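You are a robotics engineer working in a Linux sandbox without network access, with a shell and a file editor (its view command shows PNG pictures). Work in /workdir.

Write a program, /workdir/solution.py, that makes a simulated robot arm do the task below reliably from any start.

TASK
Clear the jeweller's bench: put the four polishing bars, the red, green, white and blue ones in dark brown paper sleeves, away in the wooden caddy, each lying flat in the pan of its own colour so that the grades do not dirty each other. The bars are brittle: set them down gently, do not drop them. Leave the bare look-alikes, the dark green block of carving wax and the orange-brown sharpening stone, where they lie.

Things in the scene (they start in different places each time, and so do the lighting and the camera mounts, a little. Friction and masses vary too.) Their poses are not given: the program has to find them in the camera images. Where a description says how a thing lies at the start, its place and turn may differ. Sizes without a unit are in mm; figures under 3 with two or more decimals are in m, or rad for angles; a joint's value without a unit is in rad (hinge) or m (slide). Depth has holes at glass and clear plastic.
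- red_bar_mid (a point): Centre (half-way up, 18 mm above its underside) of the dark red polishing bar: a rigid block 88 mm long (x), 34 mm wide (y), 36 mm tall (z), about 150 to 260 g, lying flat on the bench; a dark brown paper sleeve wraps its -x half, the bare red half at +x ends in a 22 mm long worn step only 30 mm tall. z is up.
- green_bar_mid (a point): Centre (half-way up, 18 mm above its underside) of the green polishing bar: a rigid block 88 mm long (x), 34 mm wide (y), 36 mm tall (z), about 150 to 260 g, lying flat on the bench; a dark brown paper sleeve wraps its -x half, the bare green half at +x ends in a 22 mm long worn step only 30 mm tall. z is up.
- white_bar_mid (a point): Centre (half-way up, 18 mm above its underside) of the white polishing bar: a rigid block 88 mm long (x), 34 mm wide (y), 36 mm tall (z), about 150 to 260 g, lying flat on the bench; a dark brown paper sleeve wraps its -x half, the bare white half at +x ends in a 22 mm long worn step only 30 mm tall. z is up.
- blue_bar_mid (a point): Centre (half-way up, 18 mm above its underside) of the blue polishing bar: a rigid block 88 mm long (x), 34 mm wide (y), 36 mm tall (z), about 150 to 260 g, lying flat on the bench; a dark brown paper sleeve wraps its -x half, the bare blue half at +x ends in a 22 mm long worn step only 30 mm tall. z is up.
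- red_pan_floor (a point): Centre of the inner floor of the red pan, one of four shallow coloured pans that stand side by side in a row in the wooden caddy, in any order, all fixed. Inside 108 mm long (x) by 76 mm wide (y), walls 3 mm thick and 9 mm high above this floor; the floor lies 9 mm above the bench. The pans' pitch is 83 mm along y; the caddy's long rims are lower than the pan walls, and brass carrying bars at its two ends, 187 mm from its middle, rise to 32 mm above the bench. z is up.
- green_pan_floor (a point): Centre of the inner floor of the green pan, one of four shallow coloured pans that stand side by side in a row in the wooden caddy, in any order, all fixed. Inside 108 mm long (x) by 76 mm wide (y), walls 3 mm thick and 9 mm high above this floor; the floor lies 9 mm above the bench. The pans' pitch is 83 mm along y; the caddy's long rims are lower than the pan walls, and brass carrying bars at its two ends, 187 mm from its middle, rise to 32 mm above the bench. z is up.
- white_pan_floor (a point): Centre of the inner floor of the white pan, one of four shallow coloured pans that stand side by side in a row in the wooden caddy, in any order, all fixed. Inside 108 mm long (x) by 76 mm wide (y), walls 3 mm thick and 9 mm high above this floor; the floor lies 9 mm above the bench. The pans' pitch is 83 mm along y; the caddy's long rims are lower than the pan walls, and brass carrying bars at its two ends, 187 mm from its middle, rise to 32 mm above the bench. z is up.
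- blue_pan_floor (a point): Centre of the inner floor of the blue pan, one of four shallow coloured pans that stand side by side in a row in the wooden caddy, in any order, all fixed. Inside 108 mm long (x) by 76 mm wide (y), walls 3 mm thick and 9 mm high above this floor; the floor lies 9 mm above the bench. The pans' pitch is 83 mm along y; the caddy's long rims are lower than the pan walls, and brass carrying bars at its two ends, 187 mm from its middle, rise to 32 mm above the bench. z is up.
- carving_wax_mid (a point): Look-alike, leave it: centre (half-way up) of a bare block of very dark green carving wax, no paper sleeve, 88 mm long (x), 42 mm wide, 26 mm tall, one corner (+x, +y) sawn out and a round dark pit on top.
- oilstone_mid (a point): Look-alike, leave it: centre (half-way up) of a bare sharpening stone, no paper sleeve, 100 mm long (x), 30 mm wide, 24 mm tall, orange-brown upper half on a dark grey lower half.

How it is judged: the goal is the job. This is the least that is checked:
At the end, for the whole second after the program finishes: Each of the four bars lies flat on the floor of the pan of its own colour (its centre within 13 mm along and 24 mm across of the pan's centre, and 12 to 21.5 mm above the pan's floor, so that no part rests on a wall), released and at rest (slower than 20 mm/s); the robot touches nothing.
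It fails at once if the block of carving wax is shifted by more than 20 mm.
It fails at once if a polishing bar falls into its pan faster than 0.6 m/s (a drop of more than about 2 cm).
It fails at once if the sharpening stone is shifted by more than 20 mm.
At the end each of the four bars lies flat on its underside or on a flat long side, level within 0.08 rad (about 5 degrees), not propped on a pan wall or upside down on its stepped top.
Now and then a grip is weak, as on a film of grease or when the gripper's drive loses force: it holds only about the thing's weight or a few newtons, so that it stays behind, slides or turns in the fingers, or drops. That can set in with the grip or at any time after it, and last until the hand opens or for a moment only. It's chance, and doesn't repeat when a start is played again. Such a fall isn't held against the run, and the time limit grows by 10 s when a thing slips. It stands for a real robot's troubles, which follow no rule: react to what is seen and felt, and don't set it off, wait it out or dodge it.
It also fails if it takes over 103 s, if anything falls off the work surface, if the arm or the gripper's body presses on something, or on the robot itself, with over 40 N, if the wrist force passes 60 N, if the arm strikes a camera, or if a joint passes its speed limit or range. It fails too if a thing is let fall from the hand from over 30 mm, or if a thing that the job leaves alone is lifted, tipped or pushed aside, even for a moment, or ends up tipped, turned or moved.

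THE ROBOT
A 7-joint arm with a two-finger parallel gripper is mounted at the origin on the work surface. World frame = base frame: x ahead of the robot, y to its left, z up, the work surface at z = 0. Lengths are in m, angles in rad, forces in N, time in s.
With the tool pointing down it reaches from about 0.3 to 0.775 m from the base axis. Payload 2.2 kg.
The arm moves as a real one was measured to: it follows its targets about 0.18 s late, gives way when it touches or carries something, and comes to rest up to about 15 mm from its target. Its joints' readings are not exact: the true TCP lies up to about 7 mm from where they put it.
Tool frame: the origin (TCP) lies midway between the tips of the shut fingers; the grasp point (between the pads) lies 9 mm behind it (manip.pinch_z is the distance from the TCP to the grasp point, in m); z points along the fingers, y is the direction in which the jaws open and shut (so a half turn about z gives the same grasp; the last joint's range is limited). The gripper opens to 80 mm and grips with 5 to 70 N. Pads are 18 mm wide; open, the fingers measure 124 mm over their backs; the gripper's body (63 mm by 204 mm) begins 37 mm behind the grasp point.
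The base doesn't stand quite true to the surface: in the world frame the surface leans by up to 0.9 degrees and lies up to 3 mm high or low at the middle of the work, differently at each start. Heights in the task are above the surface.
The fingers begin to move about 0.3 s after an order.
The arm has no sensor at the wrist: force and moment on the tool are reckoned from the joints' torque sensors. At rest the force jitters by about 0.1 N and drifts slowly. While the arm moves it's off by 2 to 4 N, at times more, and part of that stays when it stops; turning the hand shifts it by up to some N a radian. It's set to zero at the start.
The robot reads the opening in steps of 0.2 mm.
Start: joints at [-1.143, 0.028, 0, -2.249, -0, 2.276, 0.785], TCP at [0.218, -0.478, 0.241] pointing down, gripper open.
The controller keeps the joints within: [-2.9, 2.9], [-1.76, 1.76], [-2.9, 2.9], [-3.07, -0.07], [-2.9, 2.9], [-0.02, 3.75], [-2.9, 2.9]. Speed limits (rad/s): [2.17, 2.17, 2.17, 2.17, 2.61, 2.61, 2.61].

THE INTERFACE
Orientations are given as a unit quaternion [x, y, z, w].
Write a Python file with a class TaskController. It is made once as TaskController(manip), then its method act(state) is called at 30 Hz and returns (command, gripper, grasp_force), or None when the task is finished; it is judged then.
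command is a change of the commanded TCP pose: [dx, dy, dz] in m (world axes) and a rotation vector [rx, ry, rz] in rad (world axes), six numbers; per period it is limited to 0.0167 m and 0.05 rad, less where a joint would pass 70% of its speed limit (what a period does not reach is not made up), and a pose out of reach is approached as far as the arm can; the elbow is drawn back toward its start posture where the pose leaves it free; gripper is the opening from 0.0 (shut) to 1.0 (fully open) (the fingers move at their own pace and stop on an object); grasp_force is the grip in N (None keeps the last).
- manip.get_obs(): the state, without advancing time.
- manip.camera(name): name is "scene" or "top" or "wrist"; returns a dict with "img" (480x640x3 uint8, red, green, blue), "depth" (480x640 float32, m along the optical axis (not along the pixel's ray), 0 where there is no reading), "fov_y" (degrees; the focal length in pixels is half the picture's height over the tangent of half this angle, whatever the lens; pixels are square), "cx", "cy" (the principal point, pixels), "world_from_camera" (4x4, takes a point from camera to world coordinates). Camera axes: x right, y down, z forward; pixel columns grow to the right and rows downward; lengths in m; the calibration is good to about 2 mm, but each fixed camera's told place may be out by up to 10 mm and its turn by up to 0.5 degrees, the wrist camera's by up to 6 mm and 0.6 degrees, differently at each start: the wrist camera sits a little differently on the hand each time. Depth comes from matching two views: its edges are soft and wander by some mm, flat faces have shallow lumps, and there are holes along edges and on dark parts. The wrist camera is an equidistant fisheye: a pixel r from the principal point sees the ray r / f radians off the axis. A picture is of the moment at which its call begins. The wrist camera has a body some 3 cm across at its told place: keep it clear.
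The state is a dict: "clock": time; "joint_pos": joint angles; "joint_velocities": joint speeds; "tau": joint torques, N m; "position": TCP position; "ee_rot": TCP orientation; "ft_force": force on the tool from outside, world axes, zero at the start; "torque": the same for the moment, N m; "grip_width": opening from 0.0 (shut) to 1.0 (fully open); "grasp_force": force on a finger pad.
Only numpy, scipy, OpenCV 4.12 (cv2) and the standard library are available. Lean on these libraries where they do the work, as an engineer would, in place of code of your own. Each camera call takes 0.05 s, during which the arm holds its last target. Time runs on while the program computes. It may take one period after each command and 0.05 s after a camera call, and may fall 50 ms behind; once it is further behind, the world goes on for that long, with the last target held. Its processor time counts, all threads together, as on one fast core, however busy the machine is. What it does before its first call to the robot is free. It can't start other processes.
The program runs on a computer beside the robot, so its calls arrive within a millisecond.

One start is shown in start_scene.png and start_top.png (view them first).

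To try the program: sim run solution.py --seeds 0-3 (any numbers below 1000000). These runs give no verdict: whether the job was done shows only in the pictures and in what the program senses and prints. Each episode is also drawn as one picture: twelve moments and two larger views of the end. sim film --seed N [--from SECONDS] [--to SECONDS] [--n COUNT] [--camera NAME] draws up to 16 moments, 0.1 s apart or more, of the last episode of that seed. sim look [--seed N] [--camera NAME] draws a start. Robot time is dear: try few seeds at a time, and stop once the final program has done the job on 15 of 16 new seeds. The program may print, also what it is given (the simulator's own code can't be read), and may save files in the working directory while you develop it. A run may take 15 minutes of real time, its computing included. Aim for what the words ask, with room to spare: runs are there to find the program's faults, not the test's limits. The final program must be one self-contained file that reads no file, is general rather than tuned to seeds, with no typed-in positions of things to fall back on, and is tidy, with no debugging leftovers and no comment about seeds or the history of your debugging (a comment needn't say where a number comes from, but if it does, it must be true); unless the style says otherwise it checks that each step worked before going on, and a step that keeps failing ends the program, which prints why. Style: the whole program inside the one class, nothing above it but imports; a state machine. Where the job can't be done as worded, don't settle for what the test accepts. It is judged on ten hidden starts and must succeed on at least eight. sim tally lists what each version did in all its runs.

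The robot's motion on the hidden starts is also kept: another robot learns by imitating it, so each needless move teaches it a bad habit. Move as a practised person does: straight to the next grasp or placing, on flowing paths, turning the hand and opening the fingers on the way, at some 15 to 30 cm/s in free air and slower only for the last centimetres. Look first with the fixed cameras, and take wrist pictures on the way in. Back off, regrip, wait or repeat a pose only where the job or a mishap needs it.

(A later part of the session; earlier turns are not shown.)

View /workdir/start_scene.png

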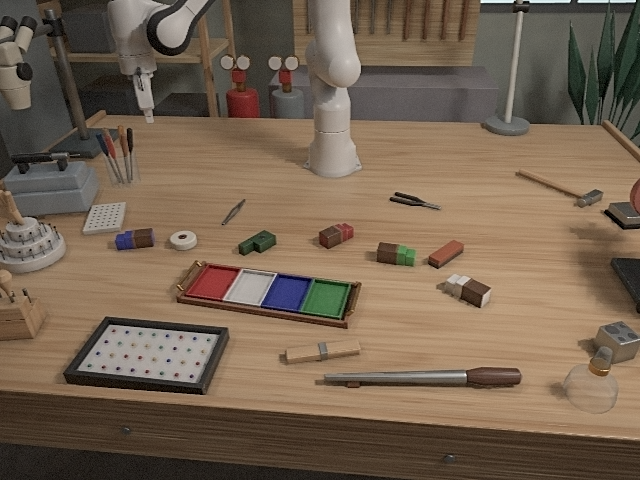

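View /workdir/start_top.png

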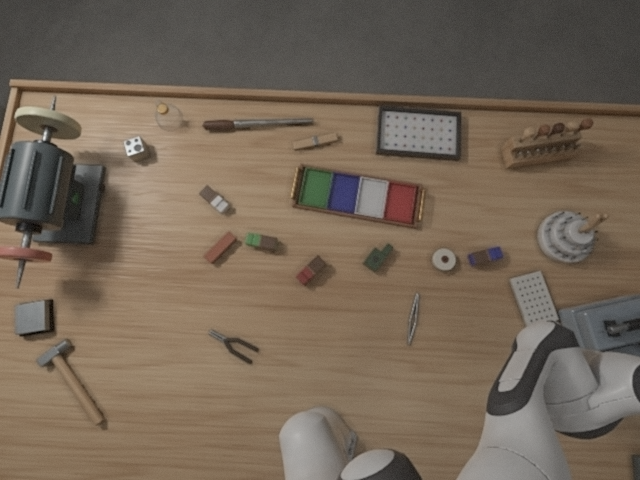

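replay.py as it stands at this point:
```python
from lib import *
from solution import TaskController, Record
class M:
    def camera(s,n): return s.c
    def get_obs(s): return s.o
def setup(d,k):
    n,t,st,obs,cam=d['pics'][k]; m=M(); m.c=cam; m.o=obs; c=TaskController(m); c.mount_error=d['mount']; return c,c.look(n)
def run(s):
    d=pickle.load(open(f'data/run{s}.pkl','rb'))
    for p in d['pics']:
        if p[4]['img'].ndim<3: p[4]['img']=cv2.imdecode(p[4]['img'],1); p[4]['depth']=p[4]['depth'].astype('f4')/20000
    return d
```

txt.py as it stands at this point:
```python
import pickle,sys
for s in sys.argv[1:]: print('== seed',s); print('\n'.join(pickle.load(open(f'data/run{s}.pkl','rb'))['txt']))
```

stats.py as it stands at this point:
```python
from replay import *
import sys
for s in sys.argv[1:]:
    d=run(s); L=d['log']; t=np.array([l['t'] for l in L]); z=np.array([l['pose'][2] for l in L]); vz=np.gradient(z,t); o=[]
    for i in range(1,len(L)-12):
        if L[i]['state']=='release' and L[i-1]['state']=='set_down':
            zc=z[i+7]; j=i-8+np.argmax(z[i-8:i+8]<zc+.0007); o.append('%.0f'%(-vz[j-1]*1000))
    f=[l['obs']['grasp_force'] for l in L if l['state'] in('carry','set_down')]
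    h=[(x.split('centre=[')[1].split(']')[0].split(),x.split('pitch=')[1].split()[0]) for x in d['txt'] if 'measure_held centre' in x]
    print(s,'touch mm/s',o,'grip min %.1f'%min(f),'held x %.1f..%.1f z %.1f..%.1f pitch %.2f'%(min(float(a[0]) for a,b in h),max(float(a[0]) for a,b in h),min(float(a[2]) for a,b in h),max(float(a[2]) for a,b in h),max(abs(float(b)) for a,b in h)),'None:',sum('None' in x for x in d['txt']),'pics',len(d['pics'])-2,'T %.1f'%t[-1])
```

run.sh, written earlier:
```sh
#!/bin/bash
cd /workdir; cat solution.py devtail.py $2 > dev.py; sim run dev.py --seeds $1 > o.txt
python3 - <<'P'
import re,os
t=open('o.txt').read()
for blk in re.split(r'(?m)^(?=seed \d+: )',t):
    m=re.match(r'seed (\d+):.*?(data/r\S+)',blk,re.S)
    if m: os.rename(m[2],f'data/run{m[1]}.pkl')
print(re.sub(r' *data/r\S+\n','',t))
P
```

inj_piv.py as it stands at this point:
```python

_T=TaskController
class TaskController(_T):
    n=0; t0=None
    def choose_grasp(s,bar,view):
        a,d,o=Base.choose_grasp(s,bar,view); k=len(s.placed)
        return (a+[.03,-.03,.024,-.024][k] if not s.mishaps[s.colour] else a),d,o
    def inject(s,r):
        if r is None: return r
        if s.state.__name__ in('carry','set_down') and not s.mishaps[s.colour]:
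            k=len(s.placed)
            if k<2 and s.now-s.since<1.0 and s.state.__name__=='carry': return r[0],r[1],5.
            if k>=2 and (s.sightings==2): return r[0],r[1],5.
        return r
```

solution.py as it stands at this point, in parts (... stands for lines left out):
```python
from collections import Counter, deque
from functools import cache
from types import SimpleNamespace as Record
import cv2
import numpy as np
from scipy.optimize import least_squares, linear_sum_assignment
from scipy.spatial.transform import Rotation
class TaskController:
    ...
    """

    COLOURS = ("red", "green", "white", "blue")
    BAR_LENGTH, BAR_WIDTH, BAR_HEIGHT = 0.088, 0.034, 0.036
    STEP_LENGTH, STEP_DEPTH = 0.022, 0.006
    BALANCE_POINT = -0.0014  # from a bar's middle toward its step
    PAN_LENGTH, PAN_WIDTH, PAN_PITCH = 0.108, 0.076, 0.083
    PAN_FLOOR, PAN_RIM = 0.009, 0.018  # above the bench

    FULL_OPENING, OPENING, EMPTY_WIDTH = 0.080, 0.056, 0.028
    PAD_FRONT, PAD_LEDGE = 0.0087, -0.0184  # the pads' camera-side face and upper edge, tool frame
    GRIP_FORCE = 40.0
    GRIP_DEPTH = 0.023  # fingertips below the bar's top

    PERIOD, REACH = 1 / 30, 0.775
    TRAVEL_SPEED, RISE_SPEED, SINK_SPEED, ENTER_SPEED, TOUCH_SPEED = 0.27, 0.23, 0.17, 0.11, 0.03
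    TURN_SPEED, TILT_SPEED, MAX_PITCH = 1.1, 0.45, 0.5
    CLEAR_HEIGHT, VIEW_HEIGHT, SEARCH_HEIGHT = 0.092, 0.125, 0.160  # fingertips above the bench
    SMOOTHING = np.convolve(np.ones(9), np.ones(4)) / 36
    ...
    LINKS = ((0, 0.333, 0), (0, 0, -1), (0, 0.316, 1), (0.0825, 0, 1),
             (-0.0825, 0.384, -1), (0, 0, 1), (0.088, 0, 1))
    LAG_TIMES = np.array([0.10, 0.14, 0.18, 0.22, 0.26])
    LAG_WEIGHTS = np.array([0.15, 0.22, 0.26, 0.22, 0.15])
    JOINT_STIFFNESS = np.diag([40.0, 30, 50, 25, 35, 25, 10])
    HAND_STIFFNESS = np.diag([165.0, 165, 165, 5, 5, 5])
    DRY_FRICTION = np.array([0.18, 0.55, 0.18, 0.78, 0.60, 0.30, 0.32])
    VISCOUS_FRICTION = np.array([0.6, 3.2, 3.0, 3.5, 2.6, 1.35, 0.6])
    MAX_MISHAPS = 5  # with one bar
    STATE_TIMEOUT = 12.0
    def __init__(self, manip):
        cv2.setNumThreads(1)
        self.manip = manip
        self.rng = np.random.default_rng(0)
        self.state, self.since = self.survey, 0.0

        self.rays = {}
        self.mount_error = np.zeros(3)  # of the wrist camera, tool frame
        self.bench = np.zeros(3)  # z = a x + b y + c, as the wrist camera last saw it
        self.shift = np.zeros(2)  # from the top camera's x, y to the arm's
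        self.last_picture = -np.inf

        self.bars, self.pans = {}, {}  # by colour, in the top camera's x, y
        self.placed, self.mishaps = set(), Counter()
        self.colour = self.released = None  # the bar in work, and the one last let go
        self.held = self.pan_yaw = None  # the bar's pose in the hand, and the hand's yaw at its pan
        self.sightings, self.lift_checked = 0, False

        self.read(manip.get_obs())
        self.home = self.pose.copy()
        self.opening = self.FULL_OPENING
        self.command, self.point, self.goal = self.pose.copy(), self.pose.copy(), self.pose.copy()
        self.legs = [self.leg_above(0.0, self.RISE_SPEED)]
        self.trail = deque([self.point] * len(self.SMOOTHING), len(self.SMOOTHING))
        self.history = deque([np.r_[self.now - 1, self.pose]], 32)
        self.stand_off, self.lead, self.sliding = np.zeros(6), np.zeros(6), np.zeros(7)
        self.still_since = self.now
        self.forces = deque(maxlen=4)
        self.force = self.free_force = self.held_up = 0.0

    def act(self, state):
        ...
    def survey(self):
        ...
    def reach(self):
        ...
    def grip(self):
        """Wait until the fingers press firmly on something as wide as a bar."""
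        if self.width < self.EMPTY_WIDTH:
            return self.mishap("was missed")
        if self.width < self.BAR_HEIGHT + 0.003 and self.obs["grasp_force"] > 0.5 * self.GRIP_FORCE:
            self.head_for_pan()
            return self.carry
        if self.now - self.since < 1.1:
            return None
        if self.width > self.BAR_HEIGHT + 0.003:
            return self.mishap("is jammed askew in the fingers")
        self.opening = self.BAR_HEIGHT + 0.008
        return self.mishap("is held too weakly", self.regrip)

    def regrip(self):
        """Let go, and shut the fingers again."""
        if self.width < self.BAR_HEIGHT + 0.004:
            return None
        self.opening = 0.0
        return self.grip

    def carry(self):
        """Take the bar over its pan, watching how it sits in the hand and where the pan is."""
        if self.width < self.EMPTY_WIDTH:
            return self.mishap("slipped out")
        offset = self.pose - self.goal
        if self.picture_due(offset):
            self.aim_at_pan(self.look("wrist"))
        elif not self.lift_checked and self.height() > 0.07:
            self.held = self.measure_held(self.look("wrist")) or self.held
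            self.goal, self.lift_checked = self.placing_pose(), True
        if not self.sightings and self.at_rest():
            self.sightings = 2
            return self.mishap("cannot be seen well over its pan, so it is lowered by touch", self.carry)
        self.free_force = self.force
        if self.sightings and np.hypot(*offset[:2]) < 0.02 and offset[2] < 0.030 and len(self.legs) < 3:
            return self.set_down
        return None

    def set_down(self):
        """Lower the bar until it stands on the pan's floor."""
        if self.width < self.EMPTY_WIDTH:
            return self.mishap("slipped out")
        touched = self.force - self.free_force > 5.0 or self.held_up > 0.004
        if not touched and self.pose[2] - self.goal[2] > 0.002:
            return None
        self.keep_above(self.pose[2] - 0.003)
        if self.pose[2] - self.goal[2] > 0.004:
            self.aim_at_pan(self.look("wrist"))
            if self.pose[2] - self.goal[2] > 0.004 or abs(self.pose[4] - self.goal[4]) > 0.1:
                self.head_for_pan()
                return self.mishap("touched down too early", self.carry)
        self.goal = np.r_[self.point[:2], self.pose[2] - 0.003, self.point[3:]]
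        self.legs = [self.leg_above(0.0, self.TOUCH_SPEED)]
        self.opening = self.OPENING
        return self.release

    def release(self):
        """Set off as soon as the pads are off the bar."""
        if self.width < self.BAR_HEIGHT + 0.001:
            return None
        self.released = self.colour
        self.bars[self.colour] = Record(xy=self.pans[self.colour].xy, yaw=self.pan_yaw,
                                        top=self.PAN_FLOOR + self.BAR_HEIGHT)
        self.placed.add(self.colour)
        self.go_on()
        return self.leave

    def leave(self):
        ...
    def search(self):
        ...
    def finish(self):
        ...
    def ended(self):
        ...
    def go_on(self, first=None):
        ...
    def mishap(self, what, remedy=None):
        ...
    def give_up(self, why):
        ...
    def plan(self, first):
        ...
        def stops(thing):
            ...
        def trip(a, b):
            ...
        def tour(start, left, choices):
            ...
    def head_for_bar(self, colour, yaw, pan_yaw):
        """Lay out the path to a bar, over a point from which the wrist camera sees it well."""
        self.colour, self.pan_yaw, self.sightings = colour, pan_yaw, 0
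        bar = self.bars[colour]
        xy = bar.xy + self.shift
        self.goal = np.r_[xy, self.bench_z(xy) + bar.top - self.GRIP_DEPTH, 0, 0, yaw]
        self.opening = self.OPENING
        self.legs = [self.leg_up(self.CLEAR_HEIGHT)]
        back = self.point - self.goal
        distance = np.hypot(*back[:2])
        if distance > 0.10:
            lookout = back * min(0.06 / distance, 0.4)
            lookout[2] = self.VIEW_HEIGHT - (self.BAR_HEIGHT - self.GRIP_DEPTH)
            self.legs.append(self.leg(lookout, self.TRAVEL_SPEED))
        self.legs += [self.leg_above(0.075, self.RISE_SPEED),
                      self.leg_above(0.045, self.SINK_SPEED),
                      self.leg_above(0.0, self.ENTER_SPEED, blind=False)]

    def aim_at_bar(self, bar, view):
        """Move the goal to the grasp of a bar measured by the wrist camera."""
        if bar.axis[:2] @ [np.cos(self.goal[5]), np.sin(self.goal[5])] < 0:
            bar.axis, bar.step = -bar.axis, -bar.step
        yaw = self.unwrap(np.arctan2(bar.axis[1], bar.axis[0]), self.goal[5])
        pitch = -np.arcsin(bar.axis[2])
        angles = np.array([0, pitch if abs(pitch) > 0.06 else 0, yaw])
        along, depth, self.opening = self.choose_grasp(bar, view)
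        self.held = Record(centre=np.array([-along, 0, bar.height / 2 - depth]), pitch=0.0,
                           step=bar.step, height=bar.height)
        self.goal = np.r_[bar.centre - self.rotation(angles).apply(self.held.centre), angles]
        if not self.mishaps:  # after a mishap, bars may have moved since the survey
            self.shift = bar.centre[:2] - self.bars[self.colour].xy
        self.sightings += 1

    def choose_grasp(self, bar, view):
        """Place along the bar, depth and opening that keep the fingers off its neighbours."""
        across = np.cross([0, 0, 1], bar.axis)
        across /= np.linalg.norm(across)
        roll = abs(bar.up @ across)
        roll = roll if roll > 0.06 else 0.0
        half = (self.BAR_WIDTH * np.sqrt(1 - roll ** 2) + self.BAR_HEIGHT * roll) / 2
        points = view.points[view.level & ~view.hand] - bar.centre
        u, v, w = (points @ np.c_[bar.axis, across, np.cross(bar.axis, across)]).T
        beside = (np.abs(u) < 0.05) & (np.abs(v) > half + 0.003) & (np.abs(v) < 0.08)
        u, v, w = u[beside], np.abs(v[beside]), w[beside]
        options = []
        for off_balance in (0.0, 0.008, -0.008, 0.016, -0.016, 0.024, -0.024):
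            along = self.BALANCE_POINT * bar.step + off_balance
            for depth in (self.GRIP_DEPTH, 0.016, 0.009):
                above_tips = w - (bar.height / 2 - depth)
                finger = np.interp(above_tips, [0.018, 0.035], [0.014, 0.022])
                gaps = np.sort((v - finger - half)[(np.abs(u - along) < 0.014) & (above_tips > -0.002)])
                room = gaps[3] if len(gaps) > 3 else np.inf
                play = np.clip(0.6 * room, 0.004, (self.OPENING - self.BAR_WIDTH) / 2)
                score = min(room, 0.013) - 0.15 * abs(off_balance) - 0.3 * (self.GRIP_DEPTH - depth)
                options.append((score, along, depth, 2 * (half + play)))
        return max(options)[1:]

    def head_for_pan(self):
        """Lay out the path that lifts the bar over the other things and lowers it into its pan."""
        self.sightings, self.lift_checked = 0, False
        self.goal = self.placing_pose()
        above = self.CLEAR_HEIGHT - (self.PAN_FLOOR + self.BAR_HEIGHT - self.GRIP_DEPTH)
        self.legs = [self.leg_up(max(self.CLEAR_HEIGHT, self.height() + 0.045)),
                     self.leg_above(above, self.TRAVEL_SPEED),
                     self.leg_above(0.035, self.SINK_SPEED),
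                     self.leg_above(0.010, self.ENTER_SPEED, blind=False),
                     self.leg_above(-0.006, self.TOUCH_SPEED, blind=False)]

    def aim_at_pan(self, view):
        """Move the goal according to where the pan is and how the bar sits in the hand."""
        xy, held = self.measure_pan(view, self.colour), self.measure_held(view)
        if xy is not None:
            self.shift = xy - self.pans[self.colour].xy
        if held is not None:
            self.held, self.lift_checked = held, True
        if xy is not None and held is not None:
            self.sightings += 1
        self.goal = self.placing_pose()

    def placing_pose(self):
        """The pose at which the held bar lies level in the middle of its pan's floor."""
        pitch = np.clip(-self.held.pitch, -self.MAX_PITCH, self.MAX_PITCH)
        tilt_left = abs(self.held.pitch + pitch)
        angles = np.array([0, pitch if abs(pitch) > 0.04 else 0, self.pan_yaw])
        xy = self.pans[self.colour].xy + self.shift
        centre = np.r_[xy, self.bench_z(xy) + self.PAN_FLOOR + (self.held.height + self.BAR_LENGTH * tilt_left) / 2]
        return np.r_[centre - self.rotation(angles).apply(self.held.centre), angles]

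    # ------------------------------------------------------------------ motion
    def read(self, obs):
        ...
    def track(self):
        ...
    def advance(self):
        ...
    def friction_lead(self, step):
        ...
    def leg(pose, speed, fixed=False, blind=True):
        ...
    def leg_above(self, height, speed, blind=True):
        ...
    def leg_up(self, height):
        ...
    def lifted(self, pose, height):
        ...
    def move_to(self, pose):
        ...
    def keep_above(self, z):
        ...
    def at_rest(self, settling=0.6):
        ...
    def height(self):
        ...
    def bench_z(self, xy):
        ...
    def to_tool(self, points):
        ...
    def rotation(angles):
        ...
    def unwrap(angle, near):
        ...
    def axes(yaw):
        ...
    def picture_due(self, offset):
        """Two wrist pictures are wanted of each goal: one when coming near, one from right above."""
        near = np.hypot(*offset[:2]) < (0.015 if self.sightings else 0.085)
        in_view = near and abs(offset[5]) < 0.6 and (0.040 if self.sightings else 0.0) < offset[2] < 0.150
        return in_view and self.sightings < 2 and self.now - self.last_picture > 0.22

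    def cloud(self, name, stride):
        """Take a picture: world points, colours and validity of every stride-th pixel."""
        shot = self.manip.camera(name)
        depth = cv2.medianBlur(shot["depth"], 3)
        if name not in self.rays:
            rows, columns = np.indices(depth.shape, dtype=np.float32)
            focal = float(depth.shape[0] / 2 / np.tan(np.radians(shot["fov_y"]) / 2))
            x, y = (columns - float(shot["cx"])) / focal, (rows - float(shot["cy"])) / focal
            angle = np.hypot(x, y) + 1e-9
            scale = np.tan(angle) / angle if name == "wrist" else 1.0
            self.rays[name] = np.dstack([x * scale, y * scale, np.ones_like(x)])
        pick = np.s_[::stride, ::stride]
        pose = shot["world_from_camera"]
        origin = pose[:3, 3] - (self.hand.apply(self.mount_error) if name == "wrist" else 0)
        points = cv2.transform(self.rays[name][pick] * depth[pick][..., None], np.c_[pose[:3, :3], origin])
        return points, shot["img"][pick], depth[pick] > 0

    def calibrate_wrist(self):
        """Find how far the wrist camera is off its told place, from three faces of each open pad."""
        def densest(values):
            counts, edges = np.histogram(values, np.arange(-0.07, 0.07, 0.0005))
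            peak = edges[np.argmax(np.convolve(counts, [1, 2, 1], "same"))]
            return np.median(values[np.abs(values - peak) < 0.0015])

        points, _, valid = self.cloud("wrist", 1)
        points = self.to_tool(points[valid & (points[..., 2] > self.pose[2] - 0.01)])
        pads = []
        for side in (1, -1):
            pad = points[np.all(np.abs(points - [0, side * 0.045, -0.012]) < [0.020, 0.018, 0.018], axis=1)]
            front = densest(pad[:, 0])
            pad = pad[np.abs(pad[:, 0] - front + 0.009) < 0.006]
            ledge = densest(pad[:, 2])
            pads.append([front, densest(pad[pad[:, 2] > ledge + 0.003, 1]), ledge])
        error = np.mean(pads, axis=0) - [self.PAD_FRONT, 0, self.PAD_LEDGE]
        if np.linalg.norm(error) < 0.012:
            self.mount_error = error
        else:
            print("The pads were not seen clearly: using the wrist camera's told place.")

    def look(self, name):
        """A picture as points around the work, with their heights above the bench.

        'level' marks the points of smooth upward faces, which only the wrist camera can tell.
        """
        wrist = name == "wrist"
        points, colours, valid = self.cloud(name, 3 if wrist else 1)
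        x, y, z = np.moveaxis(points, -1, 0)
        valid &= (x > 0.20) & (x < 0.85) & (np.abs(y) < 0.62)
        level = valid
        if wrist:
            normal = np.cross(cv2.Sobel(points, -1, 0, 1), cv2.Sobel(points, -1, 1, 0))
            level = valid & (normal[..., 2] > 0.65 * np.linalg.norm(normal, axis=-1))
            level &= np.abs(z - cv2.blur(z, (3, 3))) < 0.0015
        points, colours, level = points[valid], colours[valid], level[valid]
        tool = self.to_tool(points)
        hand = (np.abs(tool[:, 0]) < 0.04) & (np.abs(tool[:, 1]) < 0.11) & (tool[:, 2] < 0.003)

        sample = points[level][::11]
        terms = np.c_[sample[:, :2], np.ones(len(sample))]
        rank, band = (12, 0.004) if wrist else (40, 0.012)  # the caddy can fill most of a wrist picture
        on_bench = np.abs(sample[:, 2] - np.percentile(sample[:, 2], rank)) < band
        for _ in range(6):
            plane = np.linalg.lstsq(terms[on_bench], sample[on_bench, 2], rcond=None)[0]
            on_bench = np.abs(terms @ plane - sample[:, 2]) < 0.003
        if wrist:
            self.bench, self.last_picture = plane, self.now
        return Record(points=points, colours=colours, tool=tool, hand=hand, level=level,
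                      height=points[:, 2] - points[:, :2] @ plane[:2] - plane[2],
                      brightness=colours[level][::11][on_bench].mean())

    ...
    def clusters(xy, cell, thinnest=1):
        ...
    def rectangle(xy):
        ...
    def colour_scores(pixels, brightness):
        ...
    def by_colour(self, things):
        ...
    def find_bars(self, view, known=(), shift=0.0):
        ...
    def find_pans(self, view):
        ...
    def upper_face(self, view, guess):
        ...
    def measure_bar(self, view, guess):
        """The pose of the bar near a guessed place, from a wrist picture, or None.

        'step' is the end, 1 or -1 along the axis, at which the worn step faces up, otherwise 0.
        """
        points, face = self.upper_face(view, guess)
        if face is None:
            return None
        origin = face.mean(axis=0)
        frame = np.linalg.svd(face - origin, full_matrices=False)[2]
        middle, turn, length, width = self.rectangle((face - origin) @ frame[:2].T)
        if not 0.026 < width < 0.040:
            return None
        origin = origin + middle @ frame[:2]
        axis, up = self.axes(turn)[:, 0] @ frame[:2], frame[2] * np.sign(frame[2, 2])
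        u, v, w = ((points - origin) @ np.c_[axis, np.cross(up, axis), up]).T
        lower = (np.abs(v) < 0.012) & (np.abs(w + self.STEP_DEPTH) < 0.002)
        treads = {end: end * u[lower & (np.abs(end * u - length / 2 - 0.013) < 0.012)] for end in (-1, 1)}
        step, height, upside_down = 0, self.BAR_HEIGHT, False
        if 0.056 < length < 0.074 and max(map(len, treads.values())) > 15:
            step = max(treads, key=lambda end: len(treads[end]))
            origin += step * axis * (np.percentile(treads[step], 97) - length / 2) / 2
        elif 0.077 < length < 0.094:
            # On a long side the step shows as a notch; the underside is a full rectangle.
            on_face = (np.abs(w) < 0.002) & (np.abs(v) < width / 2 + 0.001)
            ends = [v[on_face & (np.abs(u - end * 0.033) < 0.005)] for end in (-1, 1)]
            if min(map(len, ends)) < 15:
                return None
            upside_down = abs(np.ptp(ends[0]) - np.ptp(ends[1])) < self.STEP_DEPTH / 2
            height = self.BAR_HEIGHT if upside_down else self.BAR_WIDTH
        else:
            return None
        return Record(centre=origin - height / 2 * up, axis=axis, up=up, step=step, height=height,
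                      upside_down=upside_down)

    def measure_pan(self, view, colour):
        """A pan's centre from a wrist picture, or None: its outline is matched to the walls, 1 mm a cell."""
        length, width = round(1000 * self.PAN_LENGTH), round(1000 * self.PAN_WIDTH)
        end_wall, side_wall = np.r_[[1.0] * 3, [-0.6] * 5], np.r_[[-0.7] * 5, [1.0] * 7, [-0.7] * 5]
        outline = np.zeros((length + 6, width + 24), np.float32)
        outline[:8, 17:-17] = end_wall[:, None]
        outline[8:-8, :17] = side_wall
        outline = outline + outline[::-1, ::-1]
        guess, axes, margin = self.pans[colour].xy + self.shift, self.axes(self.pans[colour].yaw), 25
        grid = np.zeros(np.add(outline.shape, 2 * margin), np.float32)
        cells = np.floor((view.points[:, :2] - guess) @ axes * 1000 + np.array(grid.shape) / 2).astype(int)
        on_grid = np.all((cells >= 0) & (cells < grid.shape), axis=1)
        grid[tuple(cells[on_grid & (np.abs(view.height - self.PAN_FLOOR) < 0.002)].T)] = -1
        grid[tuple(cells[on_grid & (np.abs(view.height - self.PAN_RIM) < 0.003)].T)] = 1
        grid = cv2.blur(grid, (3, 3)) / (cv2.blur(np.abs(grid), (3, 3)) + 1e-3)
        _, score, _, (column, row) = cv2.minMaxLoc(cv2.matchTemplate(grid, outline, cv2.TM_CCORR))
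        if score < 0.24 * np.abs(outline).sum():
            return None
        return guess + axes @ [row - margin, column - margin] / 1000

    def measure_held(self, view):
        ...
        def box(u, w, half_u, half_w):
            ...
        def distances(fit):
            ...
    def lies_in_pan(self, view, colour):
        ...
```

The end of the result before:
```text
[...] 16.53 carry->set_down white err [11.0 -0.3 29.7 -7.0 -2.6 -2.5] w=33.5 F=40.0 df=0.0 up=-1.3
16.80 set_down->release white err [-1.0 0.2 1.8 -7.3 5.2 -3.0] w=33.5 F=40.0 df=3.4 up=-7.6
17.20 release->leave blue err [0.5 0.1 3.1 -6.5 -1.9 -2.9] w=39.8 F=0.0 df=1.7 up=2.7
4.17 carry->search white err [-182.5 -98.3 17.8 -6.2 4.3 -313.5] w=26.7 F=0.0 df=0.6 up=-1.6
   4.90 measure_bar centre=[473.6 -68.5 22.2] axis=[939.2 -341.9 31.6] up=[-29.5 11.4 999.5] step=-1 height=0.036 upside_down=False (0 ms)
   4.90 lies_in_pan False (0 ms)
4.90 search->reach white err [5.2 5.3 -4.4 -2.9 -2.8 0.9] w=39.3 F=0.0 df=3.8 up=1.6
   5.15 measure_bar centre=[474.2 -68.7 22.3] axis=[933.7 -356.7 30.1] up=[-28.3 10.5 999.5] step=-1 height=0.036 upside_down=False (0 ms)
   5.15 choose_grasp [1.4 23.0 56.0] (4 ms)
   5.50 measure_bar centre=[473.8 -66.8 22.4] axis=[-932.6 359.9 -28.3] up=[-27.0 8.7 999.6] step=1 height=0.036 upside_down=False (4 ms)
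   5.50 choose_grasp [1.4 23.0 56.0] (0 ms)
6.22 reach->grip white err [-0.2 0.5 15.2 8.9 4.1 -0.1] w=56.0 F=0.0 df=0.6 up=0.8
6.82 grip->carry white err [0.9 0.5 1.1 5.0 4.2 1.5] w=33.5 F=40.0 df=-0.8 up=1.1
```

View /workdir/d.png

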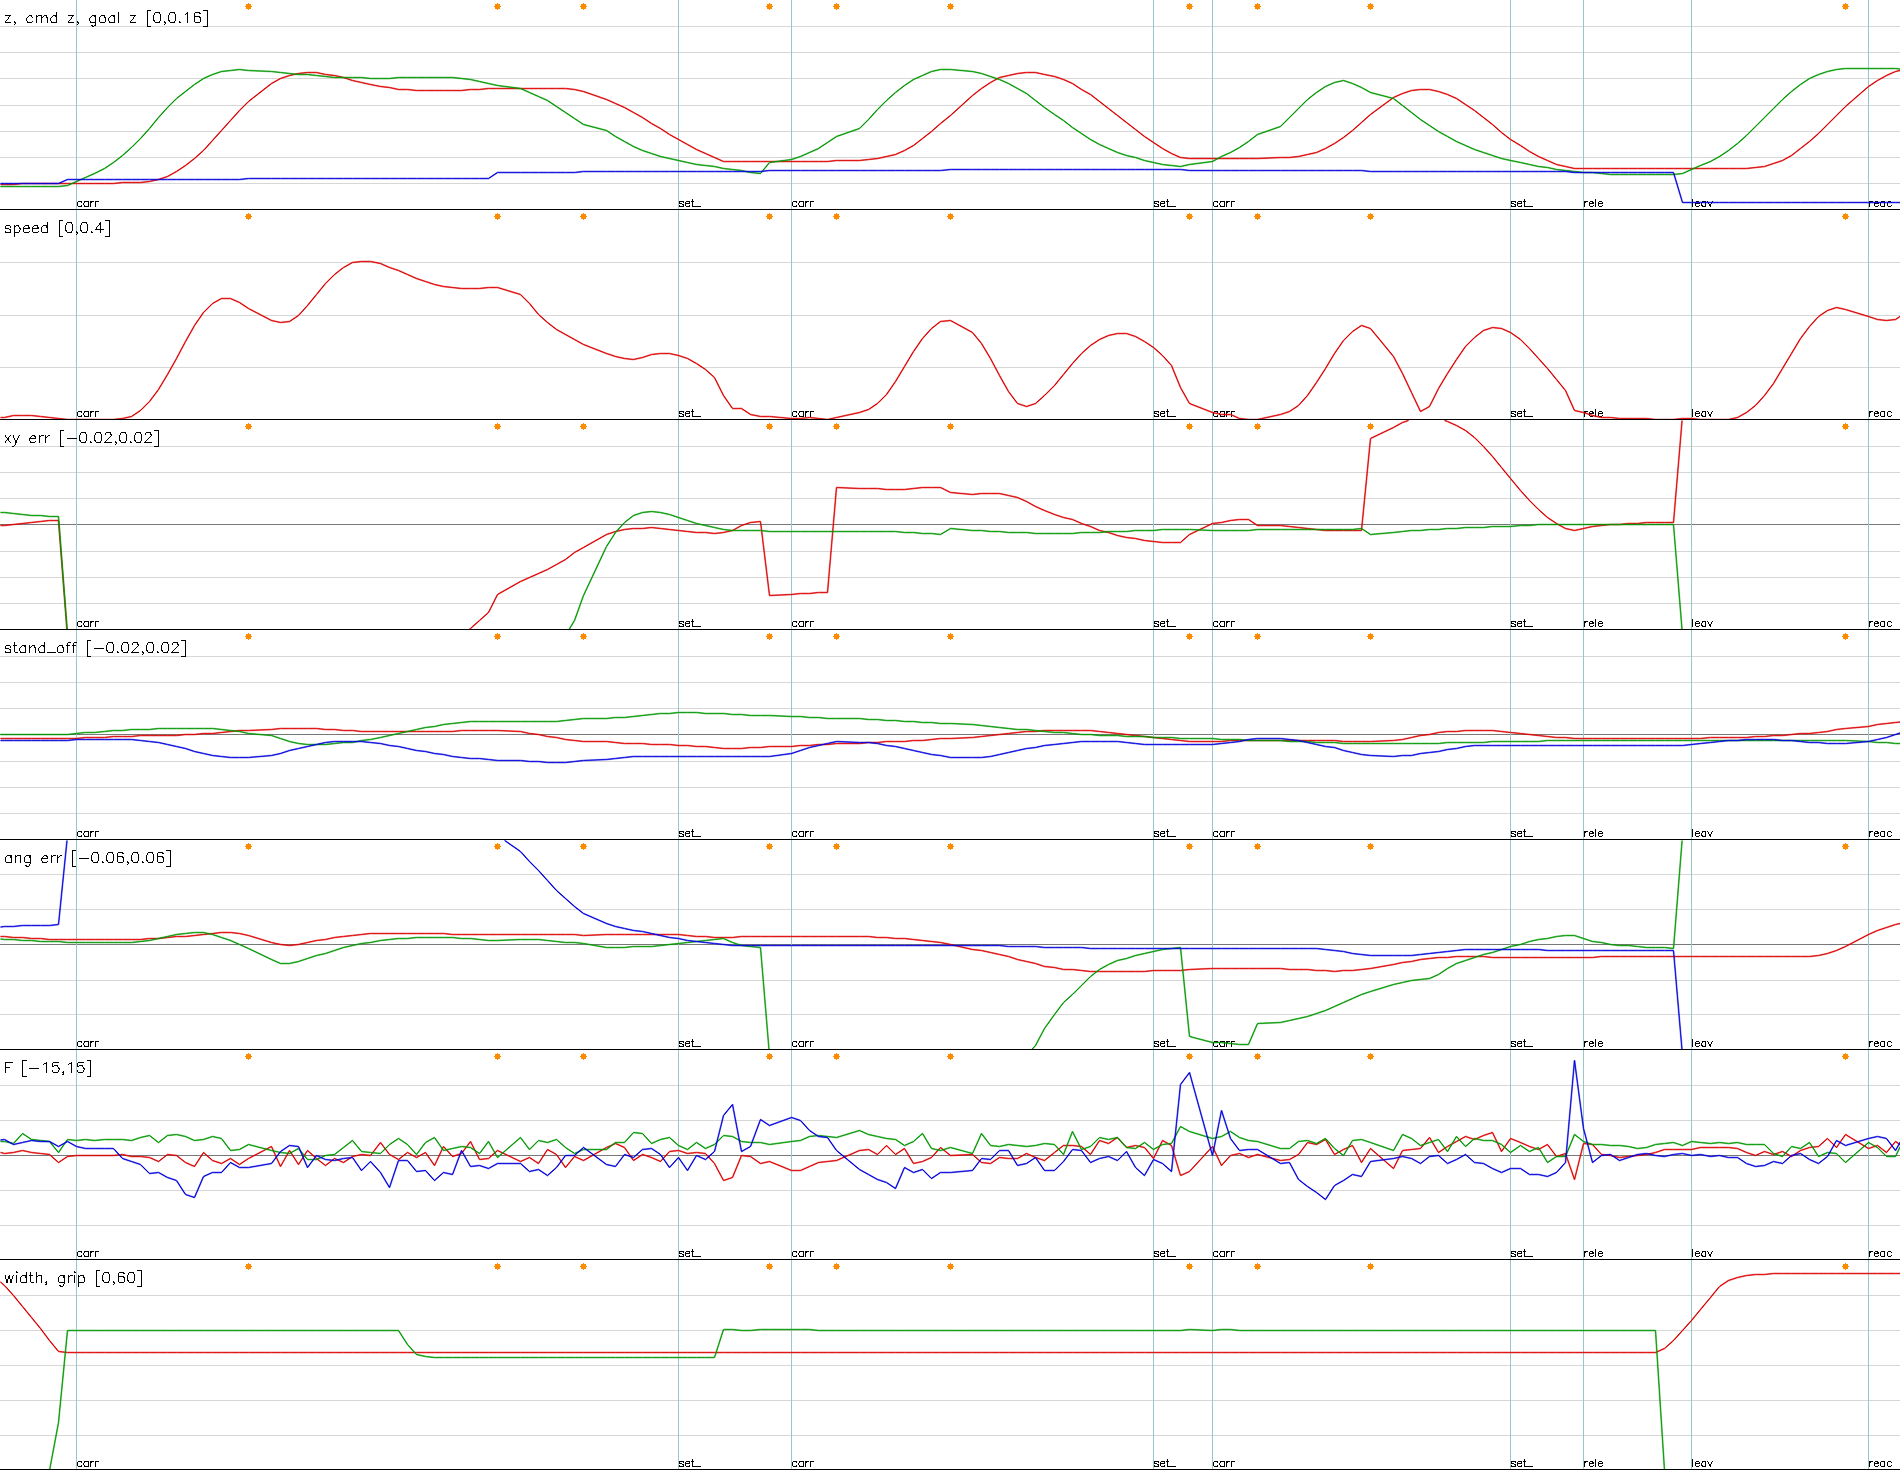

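```bash
cd /workdir; cat > placed.py <<'E'
from replay import *
import sys
np.set_printoptions(precision=1,suppress=True,linewidth=220)
A=[];U=[]
for s in sys.argv[1:]:
    d=run(s); c,v=setup(d,0); pans=c.find_pans(v); o=[]
    for k,p in enumerate(d['pics']):
        if p[2]!='leave': continue
        c,v=setup(d,k); c.pans=pans; l=[l for l in d['log'] if l['t']<p[1] and l['state']=='release'][-1]; xy=l['pose'][:2]
        col=min(pans,key=lambda q:np.linalg.norm(pans[q].xy-xy)); c.shift=(xy-pans[col].xy)*.7
        r=c.measure_pan(v,col); b=c.measure_bar(v,xy)
        if r is None or b is None: o.append((col,None)); continue
        ax=c.axes(l['pose'][5]); e=(b.centre[:2]-r)@ax*1000; st=b.step*np.sign(b.axis[:2]@ax[:,0]); A.append([*e,st]); o.append((col,e.round(1).tolist(),int(st)))
        uv=(v.points[:,:2]-r)@ax; m=(abs(uv[:,1])<.03)&(uv[:,0]>.046)&(uv[:,0]<.085); U.append(np.c_[uv[m,0],v.height[m]])
    print(s,o)
A=np.array(A)
for st in(1,-1): print(st,A[A[:,2]==st].mean(0),A[A[:,2]==st].std(0))
print('worst',abs(A).max(0))
U=np.concatenate(U)*1000; print([(u,round(float(np.median(U[abs(U[:,0]-u)<.5,1])),1)) for u in range(48,82)])
E
python3 placed.py 2 3 4 5 6 7 22 23 25 28
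```

```text
2 [('green', [1.9, -2.1], 1), ('blue', [2.7, -2.2], 1), ('white', [3.3, -3.5], 1), ('red', [2.0, -0.2], 1)]
3 [('white', [4.1, 0.3], -1), ('blue', [1.6, -0.2], 1), ('red', [3.2, -0.3], -1), ('green', [3.4, -2.2], -1)]
4 [('green', [2.5, -2.6], -1), ('red', [2.4, -0.2], -1), ('blue', [1.7, 2.3], 1), ('white', [1.9, -0.3], 1)]
5 [('white', [2.7, -4.5], -1), ('red', [2.6, -1.9], 1), ('blue', [3.2, -0.4], -1), ('green', [3.5, -1.4], -1)]
6 [('green', [4.0, -1.3], -1), ('white', [5.0, 1.6], -1), ('blue', [3.1, -0.6], -1), ('red', [0.7, -2.4], 1)]
7 [('green', [2.1, -1.3], 1), ('white', [3.5, 0.4], -1), ('red', [5.1, -0.9], -1), ('blue', [2.2, -2.4], -1)]
22 [('blue', [2.7, -1.5], 0), ('green', [3.3, -0.4], -1), ('white', [-0.6, 0.3], 1), ('red', [3.0, -1.2], -1)]
23 [('blue', [3.1, -3.3], -1), ('white', [4.9, -1.5], -1), ('red', [3.7, 0.1], -1), ('green', [-2.1, 0.8], 0)]
25 [('red', [2.1, -2.5], -1), ('white', [1.6, -1.4], 1), ('green', [1.4, -0.9], 1), ('blue', [3.7, 0.3], 1)]
28 [('red', [4.9, -1.1], -1), ('white', [3.6, -0.0], -1), ('blue', None), ('blue', [1.3, 0.4], 1), ('green', [3.0, 0.2], 1)]
1 [ 1.9 -0.8  1. ] [1.  1.4 0. ]
-1 [ 3.5 -1.1 -1. ] [0.9 1.4 0. ]
worst [5.1 4.5 1. ]
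[(48, 9.0), (49, 9.0), (50, 9.0), (51, 9.0), (52, 9.2), (53, 9.9), (54, 14.7), (55, 17.5), (56, 18.0), (57, 17.2), (58, 9.8), (59, 8.9), (60, 13.0), (61, 13.9), (62, 14.0), (63, 14.0), (64, 14.0), (65, 14.0), (66, 13.9), (67, 13.0), (68, 3.2), (69, 0.1), (70, 0.0), (71, 0.0), (72, 0.0), (73, -0.0), (74, 0.0), (75, 0.0), (76, 0.0), (77, 0.0), (78, 0.0), (79, 0.0), (80, 0.0), (81, -0.0)]
```

```bash
cd /workdir; python3 - <<'E'
s=open('solution.py').read()
def rep(a,b):
    global s
    assert a in s,a
    s=s.replace(a,b)
rep("np.abs(view.height - self.PAN_RIM) < 0.003","np.abs(view.height - self.PAN_WALL) < 0.002")
rep("PAN_FLOOR, PAN_RIM =","PAN_FLOOR, PAN_WALL =")
rep("(0.040 if self.sightings else 0.0) < offset[2] < 0.150","0.038 < offset[2] < 0.150")
rep("self.leg_above(0.035, self.SINK_SPEED)","self.leg_above(0.045, self.SINK_SPEED)")
rep("""            self.aim_at_pan(self.look("wrist"))
            if self.pose[2] - self.goal[2] > 0.004 or""","""            self.check_hold(self.look("wrist"))
            if self.pose[2] - self.goal[2] > 0.004 or""")
rep("""            self.held = self.measure_held(self.look("wrist")) or self.held
            self.goal, self.lift_checked = self.placing_pose(), True
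""","""            self.check_hold(self.look("wrist"))
""")
old=s[s.index("    def aim_at_pan("):s.index("    def placing_pose(")]
rep(old,'''    def aim_at_pan(self, view):
        """Move the goal according to where a wrist picture shows the pan and the held bar."""
        xy = self.measure_pan(view, self.colour)
        if xy is not None:
            self.shift = xy - self.pans[self.colour].xy
        if self.check_hold(view) and xy is not None:
            self.sightings += 1

    def check_hold(self, view):
        """Move the goal according to how the bar now sits in the hand; False if that cannot be seen."""
        held = self.measure_held(view)
        self.held, self.hold_checked = held or self.held, True
        self.goal = self.placing_pose()
        return held is not None

''')
s=s.replace("lift_checked","hold_checked")
old=s[s.index("        if self.width < self.BAR_HEIGHT + 0.003 and"):s.index("    def carry(self):")]
rep(old,'''        fits = self.width < self.span + 0.003
        if fits and self.obs["grasp_force"] > 0.5 * self.GRIP_FORCE:
            self.head_for_pan()
            return self.carry
        if self.now - self.since < 1.1:
            return None
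        if not fits:
            return self.mishap("does not fit between the fingers as it should")
        self.span, self.opening = self.width, self.width + 0.010
        return self.mishap("is held too weakly", self.regrip)

    def regrip(self):
        """Let go, and shut the fingers again."""
        if self.width < self.span + 0.004:
            return None
        self.opening = 0.0
        return self.grip

''')
rep("""        self.opening = self.OPENING
        return self.release""","""        self.span, self.opening = self.width, self.OPENING
        return self.release""")
rep("if self.width < self.BAR_HEIGHT + 0.001:","if self.width < self.span + 0.002:")
rep("""        along, depth, self.opening = self.choose_grasp(bar, view)
""","""        roll = abs(np.cross(bar.axis, bar.up)[2])
        self.span = self.BAR_WIDTH + self.BAR_HEIGHT - bar.height + (0.8 * bar.height * roll if roll > 0.06 else 0)
        along, depth, self.opening = self.choose_grasp(bar, view)
""")
rep("""        roll = abs(bar.up @ across)
        roll = roll if roll > 0.06 else 0.0
        half = (self.BAR_WIDTH * np.sqrt(1 - roll ** 2) + self.BAR_HEIGHT * roll) / 2
""","""        half = self.span / 2
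""")
rep("""        self.sightings, self.hold_checked = 0, False

""","""        self.span = self.BAR_WIDTH  # the bar's width between the pads
        self.sightings, self.hold_checked = 0, False

""")
rep("""        return Record(centre=origin - height / 2 * up,""","""        origin[:2] += self.FAR_EDGE_LOSS * (origin - view.eye)[:2]
        return Record(centre=origin - height / 2 * up,""")
rep("""    GRIP_FORCE = 40.0
""","""    FAR_EDGE_LOSS = 0.025  # a face seems this share nearer sideways, as depth is lost at its far edges
    GRIP_FORCE = 40.0
""")
rep('"""Take a picture: world points, colours and validity of every stride-th pixel."""','"""Take a picture: the camera\'s place, and point, colour and validity of every stride-th pixel."""')
rep("        origin = pose[:3, 3] - (self.hand","        eye = pose[:3, 3] - (self.hand")
rep("""np.c_[pose[:3, :3], origin])
        return points,""","""np.c_[pose[:3, :3], eye])
        return eye, points,""")
rep('points, _, valid = self.cloud("wrist", 1)','_, points, _, valid = self.cloud("wrist", 1)')
rep("points, colours, valid = self.cloud(name","eye, points, colours, valid = self.cloud(name")
rep("return Record(points=points,","return Record(eye=eye, points=points,")
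open('solution.py','w').write(s)
E
sed -i 's/a,d,o=Base.choose_grasp/a,d,o=Base.choose_grasp/' inj_piv.py; ./run.sh 29 inj_mix.py; python3 txt.py 29 | grep -v "measure_bar\|choose\|measure_held" | cut -c1-140 | sed -n 12,50p; ./run.sh 30-33; python3 stats.py 30 31 32 33; python3 placed.py 30 31 32 33 | head -7; python3 plot.py 30
```

View /workdir/d.png

```text
seed 29: ran (30.54 s, 0.06 s of it while the program computed)
  peaks (forces smoothed over 0.04 s; joint_speed as a share of its limit): {'wrist_N': 9.54, 'joint_speed': 0.43}
  printed:
    3.6 s: the red bar is held too weakly.
    12.6 s: the white bar touched down too early.
    21.5 s: the green bar does not lie well in its pan.
    25.2 s: the green bar cannot be seen well over its pan, so it is lowered by touch.
    26.2 s: the green bar touched down too early.
    27.3 s: the green bar cannot be seen well over its pan, so it is lowered by touch.
    28.0 s: the green bar touched down too early.
    29.1 s: the green bar cannot be seen well over its pan, so it is lowered by touch.
    Stopping: the green bar keeps failing.
seed 29 drawn, picture: /workdir/pics/film_32_29.png
1 run

   8.25 lies_in_pan True (4 ms)
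8.25 leave->reach white err [177.8 -44.9 69.3 -0.6 -68.5 93.7] w=56.0 F=0.0 df=-0.4 up=2.6
9.67 reach->grip white err [-0.3 -0.8 15.4 2.2 2.2 1.5] w=56.0 F=0.0 df=0.0 up=-0.8
10.27 grip->carry white err [1.1 -0.0 -0.9 2.8 3.7 2.4] w=33.7 F=39.8 df=1.1 up=-0.9
   11.65 measure_pan [642.3 -3.4] (8 ms)
   11.97 measure_pan [641.2 -4.3] (12 ms)
12.32 carry->set_down white err [-3.0 3.2 29.0 4.0 -0.8 -0.0] w=33.7 F=39.7 df=0.0 up=-1.5
12.62 set_down->carry white err [-1.4 0.1 9.1 3.0 -4.6 -4.2] w=33.7 F=39.8 df=5.1 up=1.7
   13.23 measure_pan [641.2 -4.3] (8 ms)
   13.68 measure_pan [641.2 -4.3] (8 ms)
13.77 carry->set_down white err [10.3 -0.1 29.7 -1.9 1.8 -2.3] w=33.7 F=39.8 df=0.0 up=-3.1
14.23 set_down->release white err [-1.6 -0.1 2.0 -5.2 3.8 -0.4] w=33.7 F=39.8 df=-0.4 up=-2.8
14.60 release->leave green err [-0.8 -0.1 2.0 -6.6 0.5 0.4] w=36.9 F=0.0 df=1.6 up=1.9
   15.20 lies_in_pan True (4 ms)
15.20 leave->reach green err [115.1 -341.3 71.0 -9.9 -4.9 -1231.2] w=56.0 F=0.0 df=1.3 up=1.8
17.32 reach->grip green err [-0.3 -1.6 15.1 4.9 0.8 -16.6] w=56.0 F=0.0 df=0.4 up=-0.6
17.92 grip->carry green err [1.6 -2.0 -0.8 -8.0 9.3 24.8] w=33.7 F=39.8 df=0.3 up=-0.8
   19.43 measure_pan [650.0 78.3] (8 ms)
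   19.88 measure_pan [649.0 78.4] (12 ms)
20.20 carry->set_down green err [0.5 -2.6 29.7 -9.5 1.6 15.4] w=33.7 F=39.8 df=0.0 up=-2.8
20.60 set_down->release green err [-1.1 1.3 1.1 -2.2 4.7 18.5] w=33.7 F=39.8 df=0.8 up=-3.2
20.97 release->leave blue err [0.8 0.1 1.9 7.5 2.5 11.7] w=37.1 F=0.3 df=0.9 up=1.9
   21.53 lies_in_pan False (4 ms)
21.53 leave->search green err [102.4 63.0 61.9 -4.0 -4.5 -811.9] w=56.0 F=0.0 df=0.8 up=1.0
   22.28 lies_in_pan False (4 ms)
22.28 search->reach green err [-6.4 -0.7 -3.5 1.3 -0.7 -30.4] w=56.0 F=0.0 df=2.7 up=0.8
23.53 reach->grip green err [-0.5 -3.1 16.7 -3.3 0.7 26.3] w=65.7 F=0.0 df=-0.4 up=0.3
24.17 grip->carry green err [2.5 -0.5 1.5 -2.2 -0.4 24.8] w=37.1 F=36.2 df=0.6 up=1.5
   24.73 measure_pan [648.0 78.4] (16 ms)
   24.98 measure_pan [648.0 77.4] (12 ms)
   25.23 measure_pan [648.0 78.4] (12 ms)
25.82 carry->set_down green err [-0.3 1.4 29.1 5.7 1.6 -11.9] w=36.6 F=37.5 df=0.0 up=2.1
26.22 set_down->carry green err [-1.5 1.3 6.6 5.8 1.0 -12.0] w=36.6 F=37.7 df=0.8 up=4.1
   26.83 measure_pan [648.0 78.4] (12 ms)
   27.08 measure_pan [648.0 77.4] (12 ms)
27.80 carry->set_down green err [2.2 -0.5 28.0 -1.1 -1.3 -3.4] w=36.6 F=37.5 df=0.0 up=1.3
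28.03 set_down->carry green err [-0.8 -1.5 6.4 -0.7 1.9 -4.7] w=36.6 F=39.8 df=7.3 up=-2.2
   28.65 measure_pan [648.0 78.4] (8 ms)
   28.90 measure_pan [648.0 77.4] (16 ms)
seed 30: ran (28.43 s, 0.17 s of it while the program computed)
  peaks (forces smoothed over 0.04 s; joint_speed as a share of its limit): {'wrist_N': 5.63, 'joint_speed': 0.47}
  printed:
    All four bars lie in their pans.
seed 31: ran (30.55 s, 0.08 s of it while the program computed)
  peaks (forces smoothed over 0.04 s; joint_speed as a share of its limit): {'wrist_N': 4.43, 'joint_speed': 0.52}
  printed:
    All four bars lie in their pans.
seed 32: ran (26.41 s, 0.06 s of it while the program computed)
  peaks (forces smoothed over 0.04 s; joint_speed as a share of its limit): {'wrist_N': 4.87, 'joint_speed': 0.38}
  printed:
    All four bars lie in their pans.
seed 33: ran (26.98 s, 0.18 s of it while the program computed)
  peaks (forces smoothed over 0.04 s; joint_speed as a share of its limit): {'wrist_N': 5.01, 'joint_speed': 0.3}
  printed:
    All four bars lie in their pans.
seed 30 drawn, picture: /workdir/pics/film_36_30.png
seed 31 drawn, picture: /workdir/pics/film_36_31.png
seed 32 drawn, picture: /workdir/pics/film_36_32.png
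seed 33 drawn, picture: /workdir/pics/film_36_33.png
4 run

30 touch mm/s ['25', '27', '24', '22'] grip min 39.6 held x -2.8..1.3 z -6.1..-4.7 pitch 0.03 None: 2 pics 28 T 27.0
31 touch mm/s ['40', '22', '27', '27'] grip min 39.4 held x -5.6..-2.7 z -6.9..-4.8 pitch 0.03 None: 0 pics 26 T 29.1
32 touch mm/s ['26', '24', '27', '27'] grip min 28.3 held x -2.0..2.3 z -6.6..-5.7 pitch 0.02 None: 1 pics 27 T 25.0
33 touch mm/s ['29', '31', '26', '25'] grip min 39.7 held x -4.2..0.9 z -5.1..-4.4 pitch 0.02 None: 2 pics 28 T 25.6
30 [('blue', [2.7, -2.3], -1), ('green', [0.7, -1.9], 1), ('white', [0.6, 0.5], 1), ('red', [2.0, -0.1], 1)]
31 [('blue', [3.2, -3.6], -1), ('green', [1.7, -1.3], -1), ('white', [1.2, 0.9], -1), ('red', [0.3, 0.0], -1)]
32 [('blue', [0.4, -1.5], 1), ('white', [1.0, -1.0], 1), ('green', [2.3, -0.7], -1), ('red', [0.6, 0.1], -1)]
33 [('red', [1.5, -3.2], -1), ('green', [0.5, -2.9], 1), ('white', [0.3, 1.3], 1), ('blue', [0.4, 1.0], 1)]
1 [ 0.8 -0.6  1. ] [0.5 1.4 0. ]
-1 [ 1.7 -1.2 -1. ] [0.9 1.5 0. ]
worst [3.2 3.6 1. ]
```

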